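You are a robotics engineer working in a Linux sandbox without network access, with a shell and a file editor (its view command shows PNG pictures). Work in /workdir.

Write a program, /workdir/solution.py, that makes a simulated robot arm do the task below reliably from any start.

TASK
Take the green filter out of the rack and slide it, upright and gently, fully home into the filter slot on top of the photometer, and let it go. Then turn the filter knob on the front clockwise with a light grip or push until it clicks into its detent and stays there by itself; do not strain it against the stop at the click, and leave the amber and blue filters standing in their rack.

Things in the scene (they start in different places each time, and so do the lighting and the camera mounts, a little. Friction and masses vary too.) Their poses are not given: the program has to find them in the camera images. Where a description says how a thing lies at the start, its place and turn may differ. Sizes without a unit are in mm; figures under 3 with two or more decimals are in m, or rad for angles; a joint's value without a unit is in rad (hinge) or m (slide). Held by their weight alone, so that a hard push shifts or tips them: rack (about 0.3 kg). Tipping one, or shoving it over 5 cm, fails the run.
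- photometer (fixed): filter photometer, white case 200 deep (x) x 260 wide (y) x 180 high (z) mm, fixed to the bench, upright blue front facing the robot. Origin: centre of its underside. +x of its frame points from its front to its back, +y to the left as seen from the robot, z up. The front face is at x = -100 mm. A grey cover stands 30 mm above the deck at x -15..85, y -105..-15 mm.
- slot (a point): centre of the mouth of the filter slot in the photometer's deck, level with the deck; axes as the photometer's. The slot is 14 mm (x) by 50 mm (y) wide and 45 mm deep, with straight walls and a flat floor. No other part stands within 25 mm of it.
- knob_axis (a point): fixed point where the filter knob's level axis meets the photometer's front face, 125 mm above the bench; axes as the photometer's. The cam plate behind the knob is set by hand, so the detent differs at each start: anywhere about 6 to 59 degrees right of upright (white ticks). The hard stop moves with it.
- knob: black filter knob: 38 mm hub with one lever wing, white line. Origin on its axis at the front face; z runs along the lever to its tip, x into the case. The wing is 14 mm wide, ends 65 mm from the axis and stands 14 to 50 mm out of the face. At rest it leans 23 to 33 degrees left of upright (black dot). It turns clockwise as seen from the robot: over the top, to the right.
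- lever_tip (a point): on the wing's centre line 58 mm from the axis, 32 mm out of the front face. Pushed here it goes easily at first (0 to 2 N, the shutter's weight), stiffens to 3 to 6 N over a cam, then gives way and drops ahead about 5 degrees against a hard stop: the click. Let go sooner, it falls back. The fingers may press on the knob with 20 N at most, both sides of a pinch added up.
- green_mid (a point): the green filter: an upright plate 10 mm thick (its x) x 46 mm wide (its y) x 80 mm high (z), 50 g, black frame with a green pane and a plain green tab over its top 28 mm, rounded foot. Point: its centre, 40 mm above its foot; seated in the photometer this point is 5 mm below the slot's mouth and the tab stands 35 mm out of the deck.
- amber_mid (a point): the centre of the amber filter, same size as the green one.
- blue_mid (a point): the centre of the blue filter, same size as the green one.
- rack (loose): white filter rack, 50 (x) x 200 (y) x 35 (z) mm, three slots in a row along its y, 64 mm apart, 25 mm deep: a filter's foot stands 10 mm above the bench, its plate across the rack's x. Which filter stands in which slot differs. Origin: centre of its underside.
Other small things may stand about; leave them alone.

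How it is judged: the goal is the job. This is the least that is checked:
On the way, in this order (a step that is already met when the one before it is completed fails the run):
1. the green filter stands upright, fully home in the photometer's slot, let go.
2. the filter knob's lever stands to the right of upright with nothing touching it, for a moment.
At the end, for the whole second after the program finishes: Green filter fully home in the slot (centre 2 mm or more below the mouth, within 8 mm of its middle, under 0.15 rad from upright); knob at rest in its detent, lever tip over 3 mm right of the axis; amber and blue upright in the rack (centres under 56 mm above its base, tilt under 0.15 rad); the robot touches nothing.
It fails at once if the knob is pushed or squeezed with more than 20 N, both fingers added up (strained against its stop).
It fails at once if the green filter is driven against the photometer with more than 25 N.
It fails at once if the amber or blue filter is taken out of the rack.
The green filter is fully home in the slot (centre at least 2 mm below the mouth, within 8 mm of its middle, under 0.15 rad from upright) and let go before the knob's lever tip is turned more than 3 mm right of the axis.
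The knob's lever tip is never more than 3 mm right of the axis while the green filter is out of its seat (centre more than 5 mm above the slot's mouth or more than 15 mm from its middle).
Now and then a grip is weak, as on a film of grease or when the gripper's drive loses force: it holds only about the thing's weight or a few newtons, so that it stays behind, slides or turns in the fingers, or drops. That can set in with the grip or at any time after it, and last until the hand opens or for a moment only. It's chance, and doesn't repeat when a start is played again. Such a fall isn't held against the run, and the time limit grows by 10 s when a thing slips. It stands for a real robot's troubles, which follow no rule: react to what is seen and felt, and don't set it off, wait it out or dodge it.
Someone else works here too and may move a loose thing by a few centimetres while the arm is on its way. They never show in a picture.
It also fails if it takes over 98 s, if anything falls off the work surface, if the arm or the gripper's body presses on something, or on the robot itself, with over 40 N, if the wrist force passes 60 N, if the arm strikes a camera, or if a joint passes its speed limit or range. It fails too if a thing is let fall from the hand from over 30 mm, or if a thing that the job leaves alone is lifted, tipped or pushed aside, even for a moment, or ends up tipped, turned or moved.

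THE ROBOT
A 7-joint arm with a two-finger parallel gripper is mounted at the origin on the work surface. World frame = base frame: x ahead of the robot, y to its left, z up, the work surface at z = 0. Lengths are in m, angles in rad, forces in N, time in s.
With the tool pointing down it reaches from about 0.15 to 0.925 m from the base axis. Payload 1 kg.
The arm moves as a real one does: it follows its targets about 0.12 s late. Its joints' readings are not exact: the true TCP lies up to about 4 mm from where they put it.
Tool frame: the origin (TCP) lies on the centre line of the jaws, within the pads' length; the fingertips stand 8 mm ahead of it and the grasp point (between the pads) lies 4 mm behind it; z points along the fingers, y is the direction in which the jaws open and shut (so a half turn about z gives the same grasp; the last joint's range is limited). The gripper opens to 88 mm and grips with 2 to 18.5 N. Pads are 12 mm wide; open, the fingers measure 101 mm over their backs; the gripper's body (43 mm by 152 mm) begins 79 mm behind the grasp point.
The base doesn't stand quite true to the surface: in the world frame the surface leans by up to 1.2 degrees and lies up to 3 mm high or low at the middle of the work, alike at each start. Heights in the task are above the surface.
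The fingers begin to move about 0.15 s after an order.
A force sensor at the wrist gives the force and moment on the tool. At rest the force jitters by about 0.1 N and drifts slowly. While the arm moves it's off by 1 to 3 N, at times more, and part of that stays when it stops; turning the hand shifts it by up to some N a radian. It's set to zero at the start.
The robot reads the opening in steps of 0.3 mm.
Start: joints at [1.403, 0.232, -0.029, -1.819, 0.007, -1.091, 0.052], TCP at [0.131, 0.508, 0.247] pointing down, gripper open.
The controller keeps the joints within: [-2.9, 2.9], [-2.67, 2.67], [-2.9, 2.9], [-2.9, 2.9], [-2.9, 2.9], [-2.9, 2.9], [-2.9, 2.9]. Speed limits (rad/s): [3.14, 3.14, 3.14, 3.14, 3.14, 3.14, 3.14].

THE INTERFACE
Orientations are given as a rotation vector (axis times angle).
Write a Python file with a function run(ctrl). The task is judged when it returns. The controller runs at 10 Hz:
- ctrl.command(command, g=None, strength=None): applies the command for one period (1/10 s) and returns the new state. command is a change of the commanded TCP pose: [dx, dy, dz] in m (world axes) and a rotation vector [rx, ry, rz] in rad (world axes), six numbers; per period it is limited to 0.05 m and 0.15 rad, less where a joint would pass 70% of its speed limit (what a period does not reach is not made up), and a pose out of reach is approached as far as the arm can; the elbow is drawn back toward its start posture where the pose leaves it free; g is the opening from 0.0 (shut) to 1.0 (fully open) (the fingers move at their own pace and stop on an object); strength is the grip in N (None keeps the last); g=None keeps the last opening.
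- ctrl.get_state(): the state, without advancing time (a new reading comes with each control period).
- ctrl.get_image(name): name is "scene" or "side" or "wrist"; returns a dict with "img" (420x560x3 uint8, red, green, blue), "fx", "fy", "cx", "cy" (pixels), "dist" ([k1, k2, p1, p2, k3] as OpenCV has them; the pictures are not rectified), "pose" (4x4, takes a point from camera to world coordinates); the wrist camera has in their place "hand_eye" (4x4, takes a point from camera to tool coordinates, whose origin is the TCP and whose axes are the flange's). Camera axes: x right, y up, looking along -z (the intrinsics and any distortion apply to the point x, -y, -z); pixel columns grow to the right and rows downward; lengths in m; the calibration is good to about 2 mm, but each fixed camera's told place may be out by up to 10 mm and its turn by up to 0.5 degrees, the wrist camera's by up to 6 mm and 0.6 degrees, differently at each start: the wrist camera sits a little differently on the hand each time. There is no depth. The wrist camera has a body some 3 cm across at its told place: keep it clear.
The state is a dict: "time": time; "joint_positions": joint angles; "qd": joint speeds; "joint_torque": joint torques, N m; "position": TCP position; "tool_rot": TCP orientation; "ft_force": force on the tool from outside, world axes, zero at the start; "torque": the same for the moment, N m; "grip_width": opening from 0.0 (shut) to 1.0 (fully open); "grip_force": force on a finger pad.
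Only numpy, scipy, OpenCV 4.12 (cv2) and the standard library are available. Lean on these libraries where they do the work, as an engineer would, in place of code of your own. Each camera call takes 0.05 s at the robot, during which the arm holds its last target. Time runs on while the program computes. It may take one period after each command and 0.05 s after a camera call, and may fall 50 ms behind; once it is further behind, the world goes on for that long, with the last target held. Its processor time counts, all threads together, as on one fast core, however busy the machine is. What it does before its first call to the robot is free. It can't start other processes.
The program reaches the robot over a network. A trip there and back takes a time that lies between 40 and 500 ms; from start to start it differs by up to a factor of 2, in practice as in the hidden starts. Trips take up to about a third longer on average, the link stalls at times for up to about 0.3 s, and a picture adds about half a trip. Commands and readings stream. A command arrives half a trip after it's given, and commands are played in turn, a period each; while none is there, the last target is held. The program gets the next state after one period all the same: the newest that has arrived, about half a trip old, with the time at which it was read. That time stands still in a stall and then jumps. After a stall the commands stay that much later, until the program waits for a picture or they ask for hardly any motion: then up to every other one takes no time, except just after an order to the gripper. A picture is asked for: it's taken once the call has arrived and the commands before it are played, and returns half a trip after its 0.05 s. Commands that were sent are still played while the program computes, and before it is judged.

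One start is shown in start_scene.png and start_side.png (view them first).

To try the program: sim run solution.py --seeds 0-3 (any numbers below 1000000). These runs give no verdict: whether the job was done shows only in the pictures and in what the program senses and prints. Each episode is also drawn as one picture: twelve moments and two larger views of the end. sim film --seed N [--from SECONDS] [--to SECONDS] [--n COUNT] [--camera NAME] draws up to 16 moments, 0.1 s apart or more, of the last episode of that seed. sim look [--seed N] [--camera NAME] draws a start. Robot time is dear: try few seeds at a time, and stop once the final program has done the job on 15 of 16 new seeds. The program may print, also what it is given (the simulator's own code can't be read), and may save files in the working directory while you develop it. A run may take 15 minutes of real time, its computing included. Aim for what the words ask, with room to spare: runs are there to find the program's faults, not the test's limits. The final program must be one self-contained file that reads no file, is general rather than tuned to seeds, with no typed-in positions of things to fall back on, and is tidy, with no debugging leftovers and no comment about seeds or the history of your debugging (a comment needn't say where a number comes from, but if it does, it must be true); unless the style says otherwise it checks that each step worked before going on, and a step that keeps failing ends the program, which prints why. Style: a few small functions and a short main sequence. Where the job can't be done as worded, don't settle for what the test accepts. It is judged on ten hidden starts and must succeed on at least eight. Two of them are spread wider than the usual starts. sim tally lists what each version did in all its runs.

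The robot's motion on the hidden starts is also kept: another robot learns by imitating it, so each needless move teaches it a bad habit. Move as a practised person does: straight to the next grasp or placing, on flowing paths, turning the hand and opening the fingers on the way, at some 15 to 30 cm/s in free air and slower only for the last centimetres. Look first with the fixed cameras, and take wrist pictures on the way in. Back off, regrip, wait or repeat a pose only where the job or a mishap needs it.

View /workdir/start_scene.png

View /workdir/start_side.png

```bash
cd /workdir; ls -la; sim --help; sim run --help; sim look --help; sim film --help; nproc; python3 -V
```

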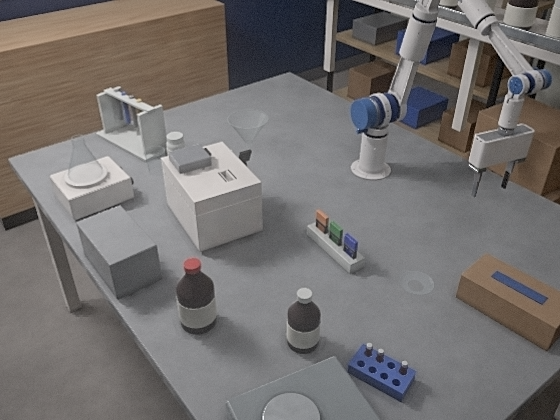

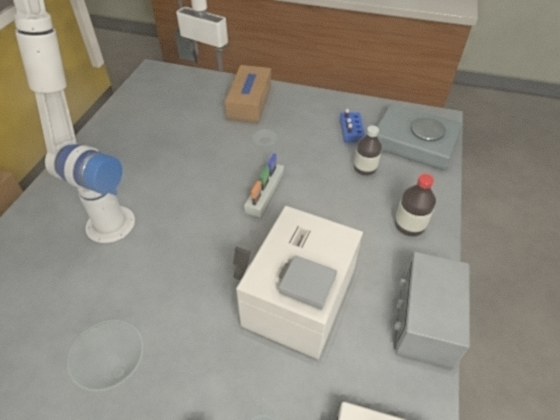

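```text
total 636
drwxr-xr-x  3 agent agent   4096 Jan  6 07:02 .
drwxr-xr-x 23 root  root    4096 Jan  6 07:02 ..
drwxr-xr-x  2 agent agent   4096 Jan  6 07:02 pics
-rw-r--r--  1 agent agent 348717 Jan  1  1970 start_scene.png
-rw-r--r--  1 agent agent 283990 Jan  1  1970 start_side.png
usage: sim [-h] {run,look,film,tally} ...

positional arguments:
  {run,look,film,tally}

options:
  -h, --help            show this help message and exit
usage: sim run [-h] [--seeds SEEDS] [--film] program

positional arguments:
  program

options:
  -h, --help     show this help message and exit
  --seeds SEEDS
  --film
usage: sim look [-h] [--seed SEED] [--camera CAMERA]

options:
  -h, --help       show this help message and exit
  --seed SEED
  --camera CAMERA
usage: sim film [-h] [--seed SEED] [--from START] [--to STOP] [--n N]
                [--camera CAMERA]

options:
  -h, --help       show this help message and exit
  --seed SEED
  --from START
  --to STOP
  --n N
  --camera CAMERA
4
Python 3.13.15
```

```bash
cd /workdir; mkdir -p d; cat > probe.py <<'E'
import numpy as np, pickle, time, os
def run(ctrl):
    out={'s':ctrl.get_state()}
    for n in ('scene','side','wrist'):
        out[n]=ctrl.get_image(n)
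    k=len(os.listdir('d'))
    pickle.dump(out,open('d/p%d_%d.pk'%(k,int(abs(out['side']['pose'][0,3])*1e6)),'wb'))
    np.set_printoptions(precision=4,suppress=True)
    print(k,out['s'])
    for n in ('scene','side','wrist'):
        print(n,{a:b for a,b in out[n].items() if a!='img'})
    print(ctrl.get_state()['time'])
E
time sim run probe.py --seeds 0-1; ls d pics; sim look --seed 2; sim tally
```

```text
seed 0: ran (1.85 s)
  peaks (forces smoothed over 0.04 s; joint_speed as a share of its limit): {'wrist_N': 0.01, 'joint_speed': 0.0}
  printed:
    1 {'time': 0.0, 'joint_positions': array([ 1.4025,  0.2322, -0.0286, -1.8194,  0.0076, -1.0911,  0.0521]), 'qd': array([-0.0013, -0.0005, -0.0018,  0.0002,  0.0004,  0.0015, -0.0004]), 'joint_torque': array([ -0.1039, -10.7393,  -0.3785,   6.6381,  -0.2311,   0.0304,
             0.0276]), 'position': array([0.1307, 0.5084, 0.2461]), 'tool_rot': array([ 2.4824,  1.9246, -0.0013]), 'ft_force': array([0., 0., 0.]), 'torque': array([-0.0033, -0.0021, -0.005 ]), 'grip_force': 0.0, 'grip_width': 1.0014185201997277}
    scene {'fx': 554.417267020809, 'fy': 554.417267020809, 'cx': 272.221445813213, 'cy': 198.23725146245505, 'dist': array([0.0104, 0.    , 0.    , 0.    , 0.    ]), 'pose': array([[-0.814 , -0.3335,  0.4756,  1.2318],
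           [ 0.5808, -0.4848,  0.654 ,  1.1048],
           [ 0.0125,  0.8086,  0.5883,  1.0515],
           [ 0.    ,  0.    ,  0.    ,  1.    ]])}
    side {'fx': 446.85962668732435, 'fy': 446.85962668732435, 'cx': 279.226072641954, 'cy': 208.00005173421127, 'dist': array([0.0218, 0.    , 0.    , 0.    , 0.    ]), 'pose': array([[ 0.9631, -0.2014,  0.1786,  0.6999],
           [ 0.2692,  0.7323, -0.6255, -0.6574],
           [-0.0048,  0.6505,  0.7595,  0.989 ],
           [ 0.    ,  0.    ,  0.    ,  1.    ]])}
    wrist {'fx': 430.54348216281056, 'fy': 430.54348216281056, 'cx': 276.1052181752313, 'cy': 209.16359906892384, 'dist': array([-0.1067,  0.    ,  0.    ,  0.    ,  0.    ]), 'hand_eye': array([[ 0.0002,  0.9594,  0.2821,  0.0764],
           [ 1.    , -0.0001, -0.0003, -0.0028],
           [-0.0002,  0.2821, -0.9594, -0.1394],
           [ 0.    ,  0.    ,  0.    ,  1.    ]])}
    0.5083
seed 1: ran (1.9 s)
  peaks (forces smoothed over 0.04 s; joint_speed as a share of its limit): {'wrist_N': 0.01, 'joint_speed': 0.0}
  printed:
    0 {'time': 0.0, 'joint_positions': array([ 1.4025,  0.2322, -0.0286, -1.8194,  0.0076, -1.091 ,  0.0521]), 'qd': array([-0.0011,  0.    ,  0.0006,  0.0014,  0.0005,  0.0005, -0.0001]), 'joint_torque': array([ -0.0998, -10.7093,  -0.3641,   6.6738,  -0.2044,   0.0419,
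             0.0272]), 'position': array([0.1307, 0.5084, 0.2461]), 'tool_rot': array([ 2.4824,  1.9247, -0.0013]), 'ft_force': array([0., 0., 0.]), 'torque': array([ 0.0049, -0.0112,  0.0033]), 'grip_force': 0.0, 'grip_width': 1.0014185201997277}
    scene {'fx': 554.417267020809, 'fy': 554.417267020809, 'cx': 272.221445813213, 'cy': 198.23725146245505, 'dist': array([0.0104, 0.    , 0.    , 0.    , 0.    ]), 'pose': array([[-0.8073, -0.3393,  0.4829,  1.2361],
           [ 0.5901, -0.4748,  0.6529,  1.0842],
           [ 0.0077,  0.8121,  0.5835,  1.0094],
           [ 0.    ,  0.    ,  0.    ,  1.    ]])}
    side {'fx': 446.85962668732435, 'fy': 446.85962668732435, 'cx': 279.226072641954, 'cy': 208.00005173421127, 'dist': array([0.0218, 0.    , 0.    , 0.    , 0.    ]), 'pose': array([[ 0.9701, -0.1674,  0.1758,  0.6997],
           [ 0.241 ,  0.75  , -0.6159, -0.6433],
           [-0.0287,  0.6399,  0.768 ,  1.0038],
           [ 0.    ,  0.    ,  0.    ,  1.    ]])}
    wrist {'fx': 430.54348216281056, 'fy': 430.54348216281056, 'cx': 276.1052181752313, 'cy': 209.16359906892384, 'dist': array([-0.1067,  0.    ,  0.    ,  0.    ,  0.    ]), 'hand_eye': array([[ 0.0002,  0.9594,  0.2821,  0.0764],
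           [ 1.    , -0.0001, -0.0003, -0.0028],
           [-0.0002,  0.2821, -0.9594, -0.1394],
           [ 0.    ,  0.    ,  0.    ,  1.    ]])}
    0.5583
2 run
d:
p0_699696.pk
p1_699917.pk

pics:
picture: /workdir/pics/look_1.png
version 1, probe.py: 2 runs, on seeds 0-1; peak wrist force 0 N, highest fall 0 mm, largest shift of a thing to be left alone 0 mm
The program as it stands hasn't run.

real	0m8.938s
user	0m0.059s
sys	0m0.008s
```

```bash
cd /workdir; for s in 3 4 5 6 7; do sim look --seed $s; done; sim look --seed 3 --camera wrist; python3 -c "
import cv2,glob
for f in sorted(glob.glob('pics/*')): print(f,cv2.imread(f).shape)"; python3 -c "import matplotlib"
```

View /workdir/pics/look_1.png

```text
picture: /workdir/pics/look_2.png
picture: /workdir/pics/look_3.png
picture: /workdir/pics/look_4.png
picture: /workdir/pics/look_5.png
picture: /workdir/pics/look_6.png
picture: /workdir/pics/look_7.png
pics/look_1.png (420, 560, 3)
pics/look_2.png (420, 560, 3)
pics/look_3.png (420, 560, 3)
pics/look_4.png (420, 560, 3)
pics/look_5.png (420, 560, 3)
pics/look_6.png (420, 560, 3)
pics/look_7.png (420, 560, 3)
Traceback (most recent call last):
  File "<string>", line 1, in <module>
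    import matplotlib
ModuleNotFoundError: No module named 'matplotlib'
```

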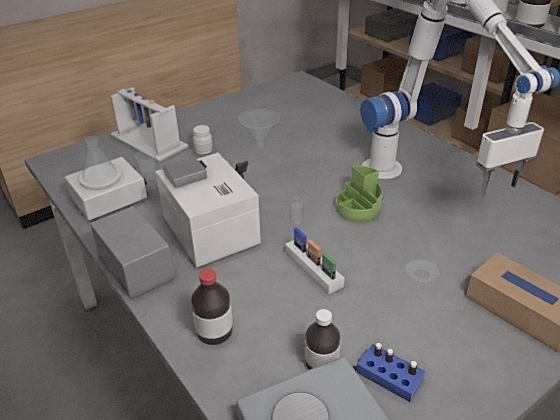

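```bash
cd /workdir; for s in 2 3 4 5 6 7; do sim look --seed $s --camera side; done; python3 -c "
import cv2,numpy as np,pickle,glob
r=lambda i:cv2.imread('pics/look_%d.png'%i)
cv2.imwrite('m1.png',np.vstack([np.hstack([r(2),r(3),r(4)]),np.hstack([r(5),r(6),r(7)])]))
cv2.imwrite('m2.png',np.vstack([np.hstack([r(8),r(9),r(10)]),np.hstack([r(11),r(12),r(13)])]))
a=cv2.imread('start_scene.png')[120:290,140:390];b=cv2.imread('start_side.png')[140:370,200:400]
cv2.imwrite('m3.png',np.hstack([cv2.resize(a,None,fx=4,fy=4,interpolation=cv2.INTER_CUBIC),cv2.resize(b,(591,680),interpolation=cv2.INTER_CUBIC)]))
"
```

View /workdir/m1.png

View /workdir/m2.png

View /workdir/m3.png

```text
picture: /workdir/pics/look_8.png
picture: /workdir/pics/look_9.png
picture: /workdir/pics/look_10.png
picture: /workdir/pics/look_11.png
picture: /workdir/pics/look_12.png
picture: /workdir/pics/look_13.png
```

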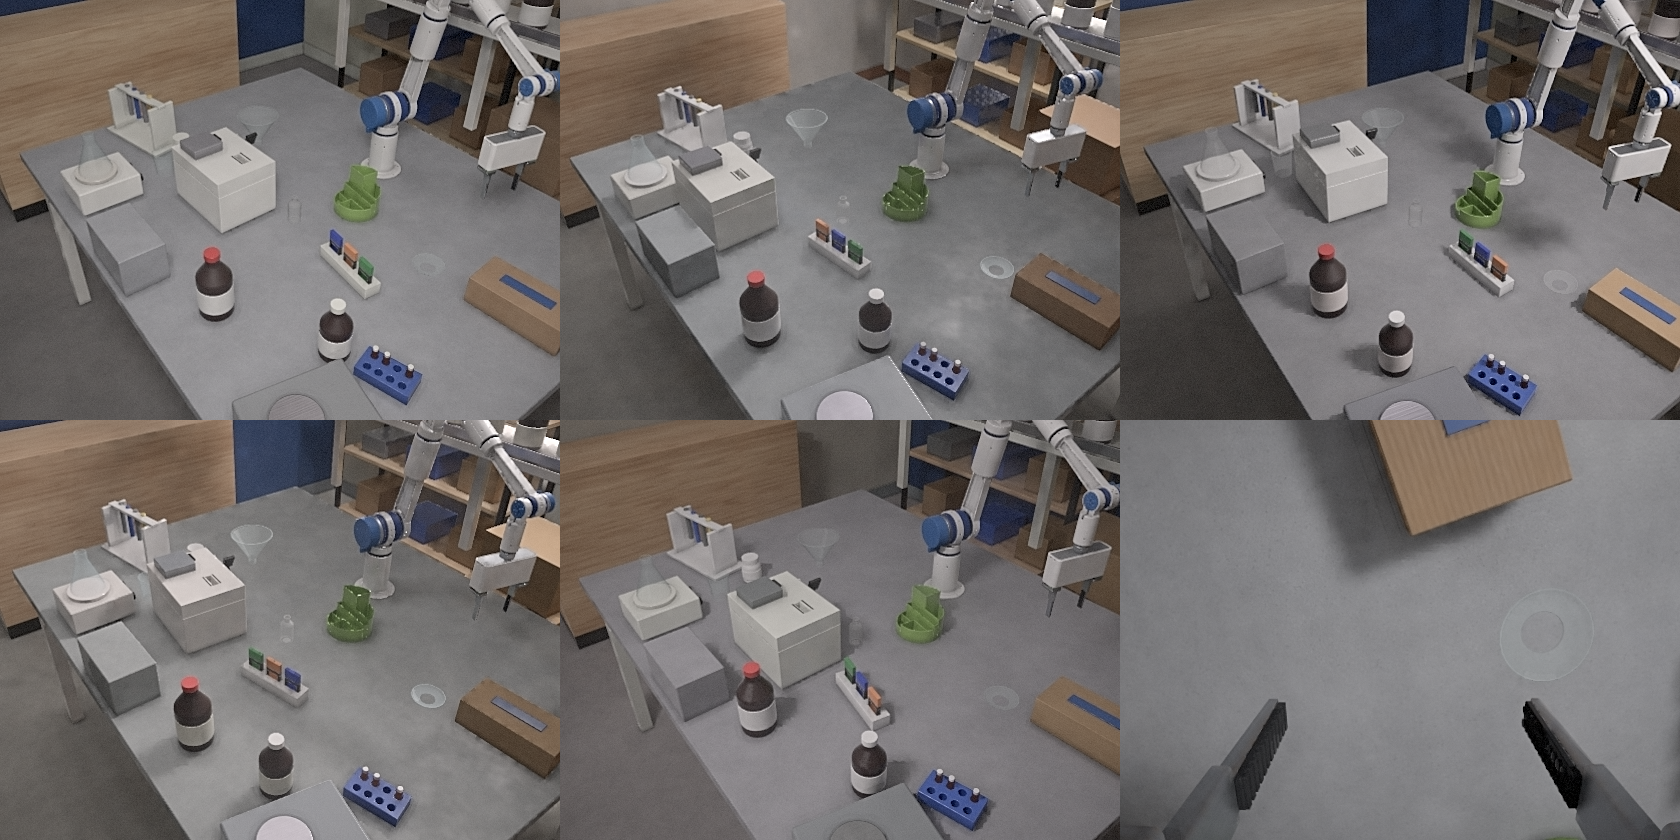

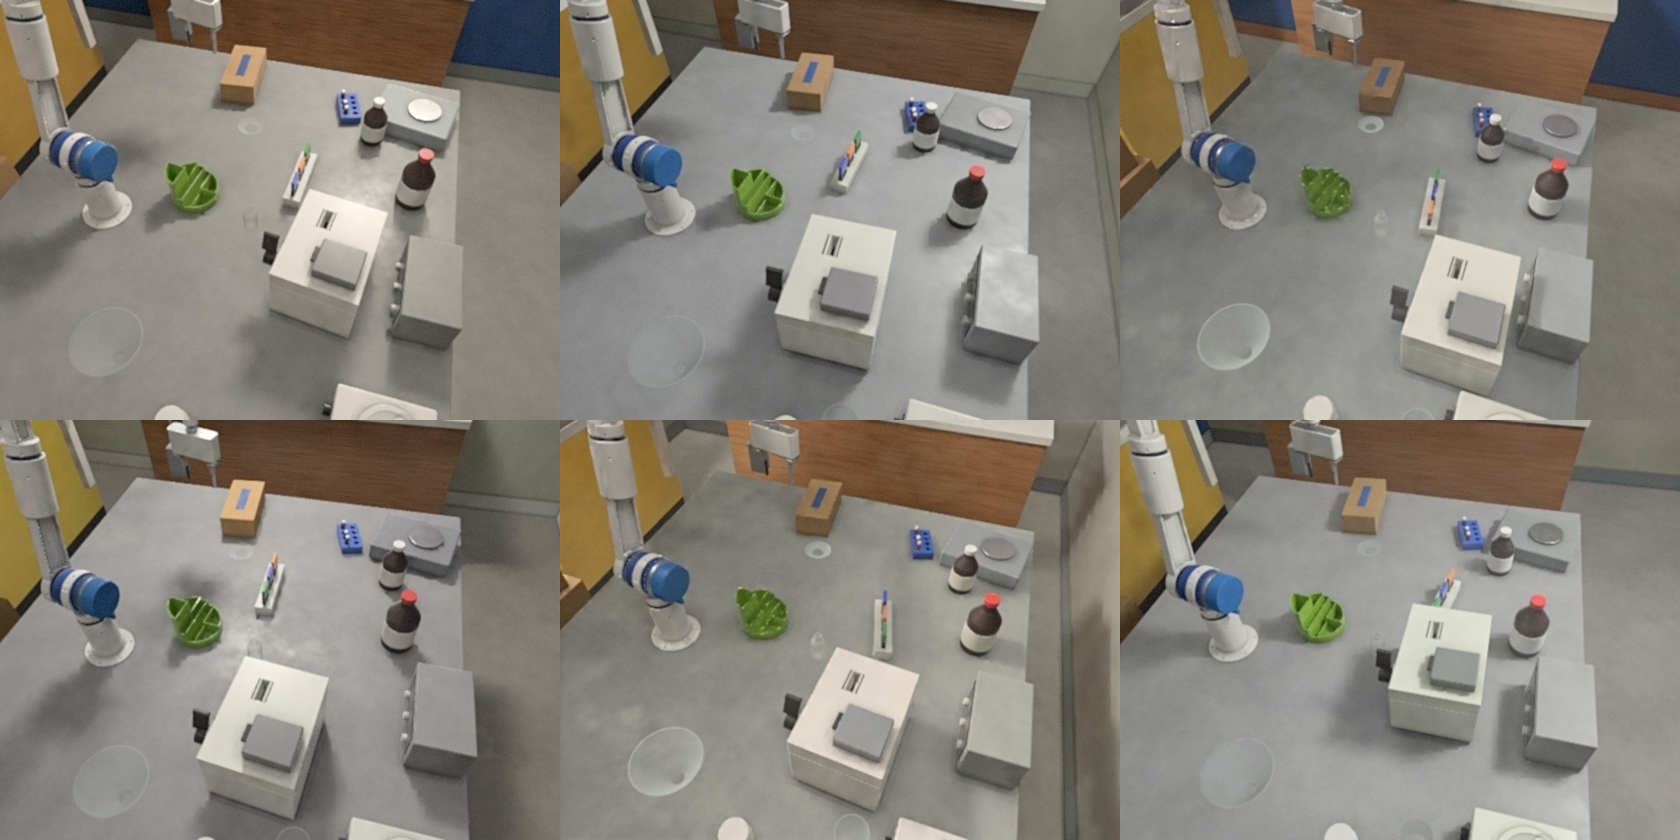

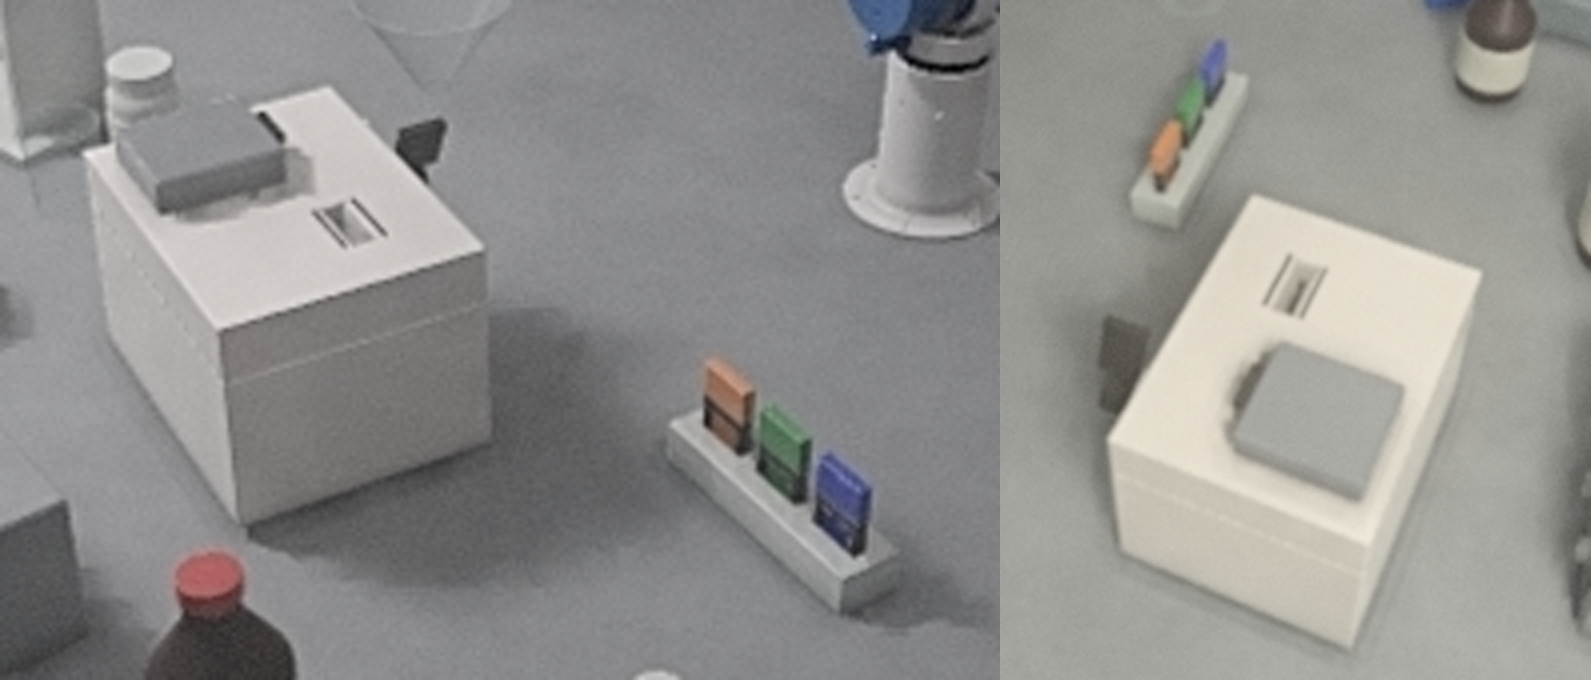

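```bash
cd /workdir; sed -i '/print/d;/for n in .*:$/{x;s/^/x/;/xx/{x;d};x}' probe.py; cat probe.py; sim run probe.py --seeds 4-7 | grep -c ran; cat > lib.py <<'E'
import numpy as np, cv2, pickle, glob
from scipy.spatial.transform import Rotation as Rot
np.set_printoptions(precision=4,suppress=True,linewidth=150)
def project(v,P):
    T=v['pose']; q=(np.asarray(P,float)-T[:3,3])@T[:3,:3]
    x=q[...,0]/-q[...,2]; y=q[...,1]/q[...,2]
    k=1+v['dist'][0]*(x*x+y*y)
    return np.stack([v['fx']*x*k+v['cx'],v['fy']*y*k+v['cy']],-1)
def warp(v,z,x0,x1,y0,y1,s):
    X,Y=np.meshgrid(np.arange(x0,x1,s),np.arange(y0,y1,s))
    uv=project(v,np.stack([X,Y,X*0+z],-1)).astype('f4')
    return cv2.remap(v['img'],uv,None,cv2.INTER_CUBIC)
E
python3 -c "
from lib import *
rows=[]
for f in sorted(glob.glob('d/p*')):
    d=pickle.load(open(f,'rb'))
    a,b=[warp(d[n],.18,.3,.85,-.45,.2,.002) for n in('scene','side')]
    rows.append(np.vstack([a,b,np.minimum(a,b)]))
cv2.imwrite('m1.png',np.hstack(rows)[...,::-1])
"
```

View /workdir/m1.png

```text
import numpy as np, pickle, time, os
def run(ctrl):
    out={'s':ctrl.get_state()}
    for n in ('scene','side','wrist'):
        out[n]=ctrl.get_image(n)
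    k=len(os.listdir('d'))
    pickle.dump(out,open('d/p%d_%d.pk'%(k,int(abs(out['side']['pose'][0,3])*1e6)),'wb'))
4
```

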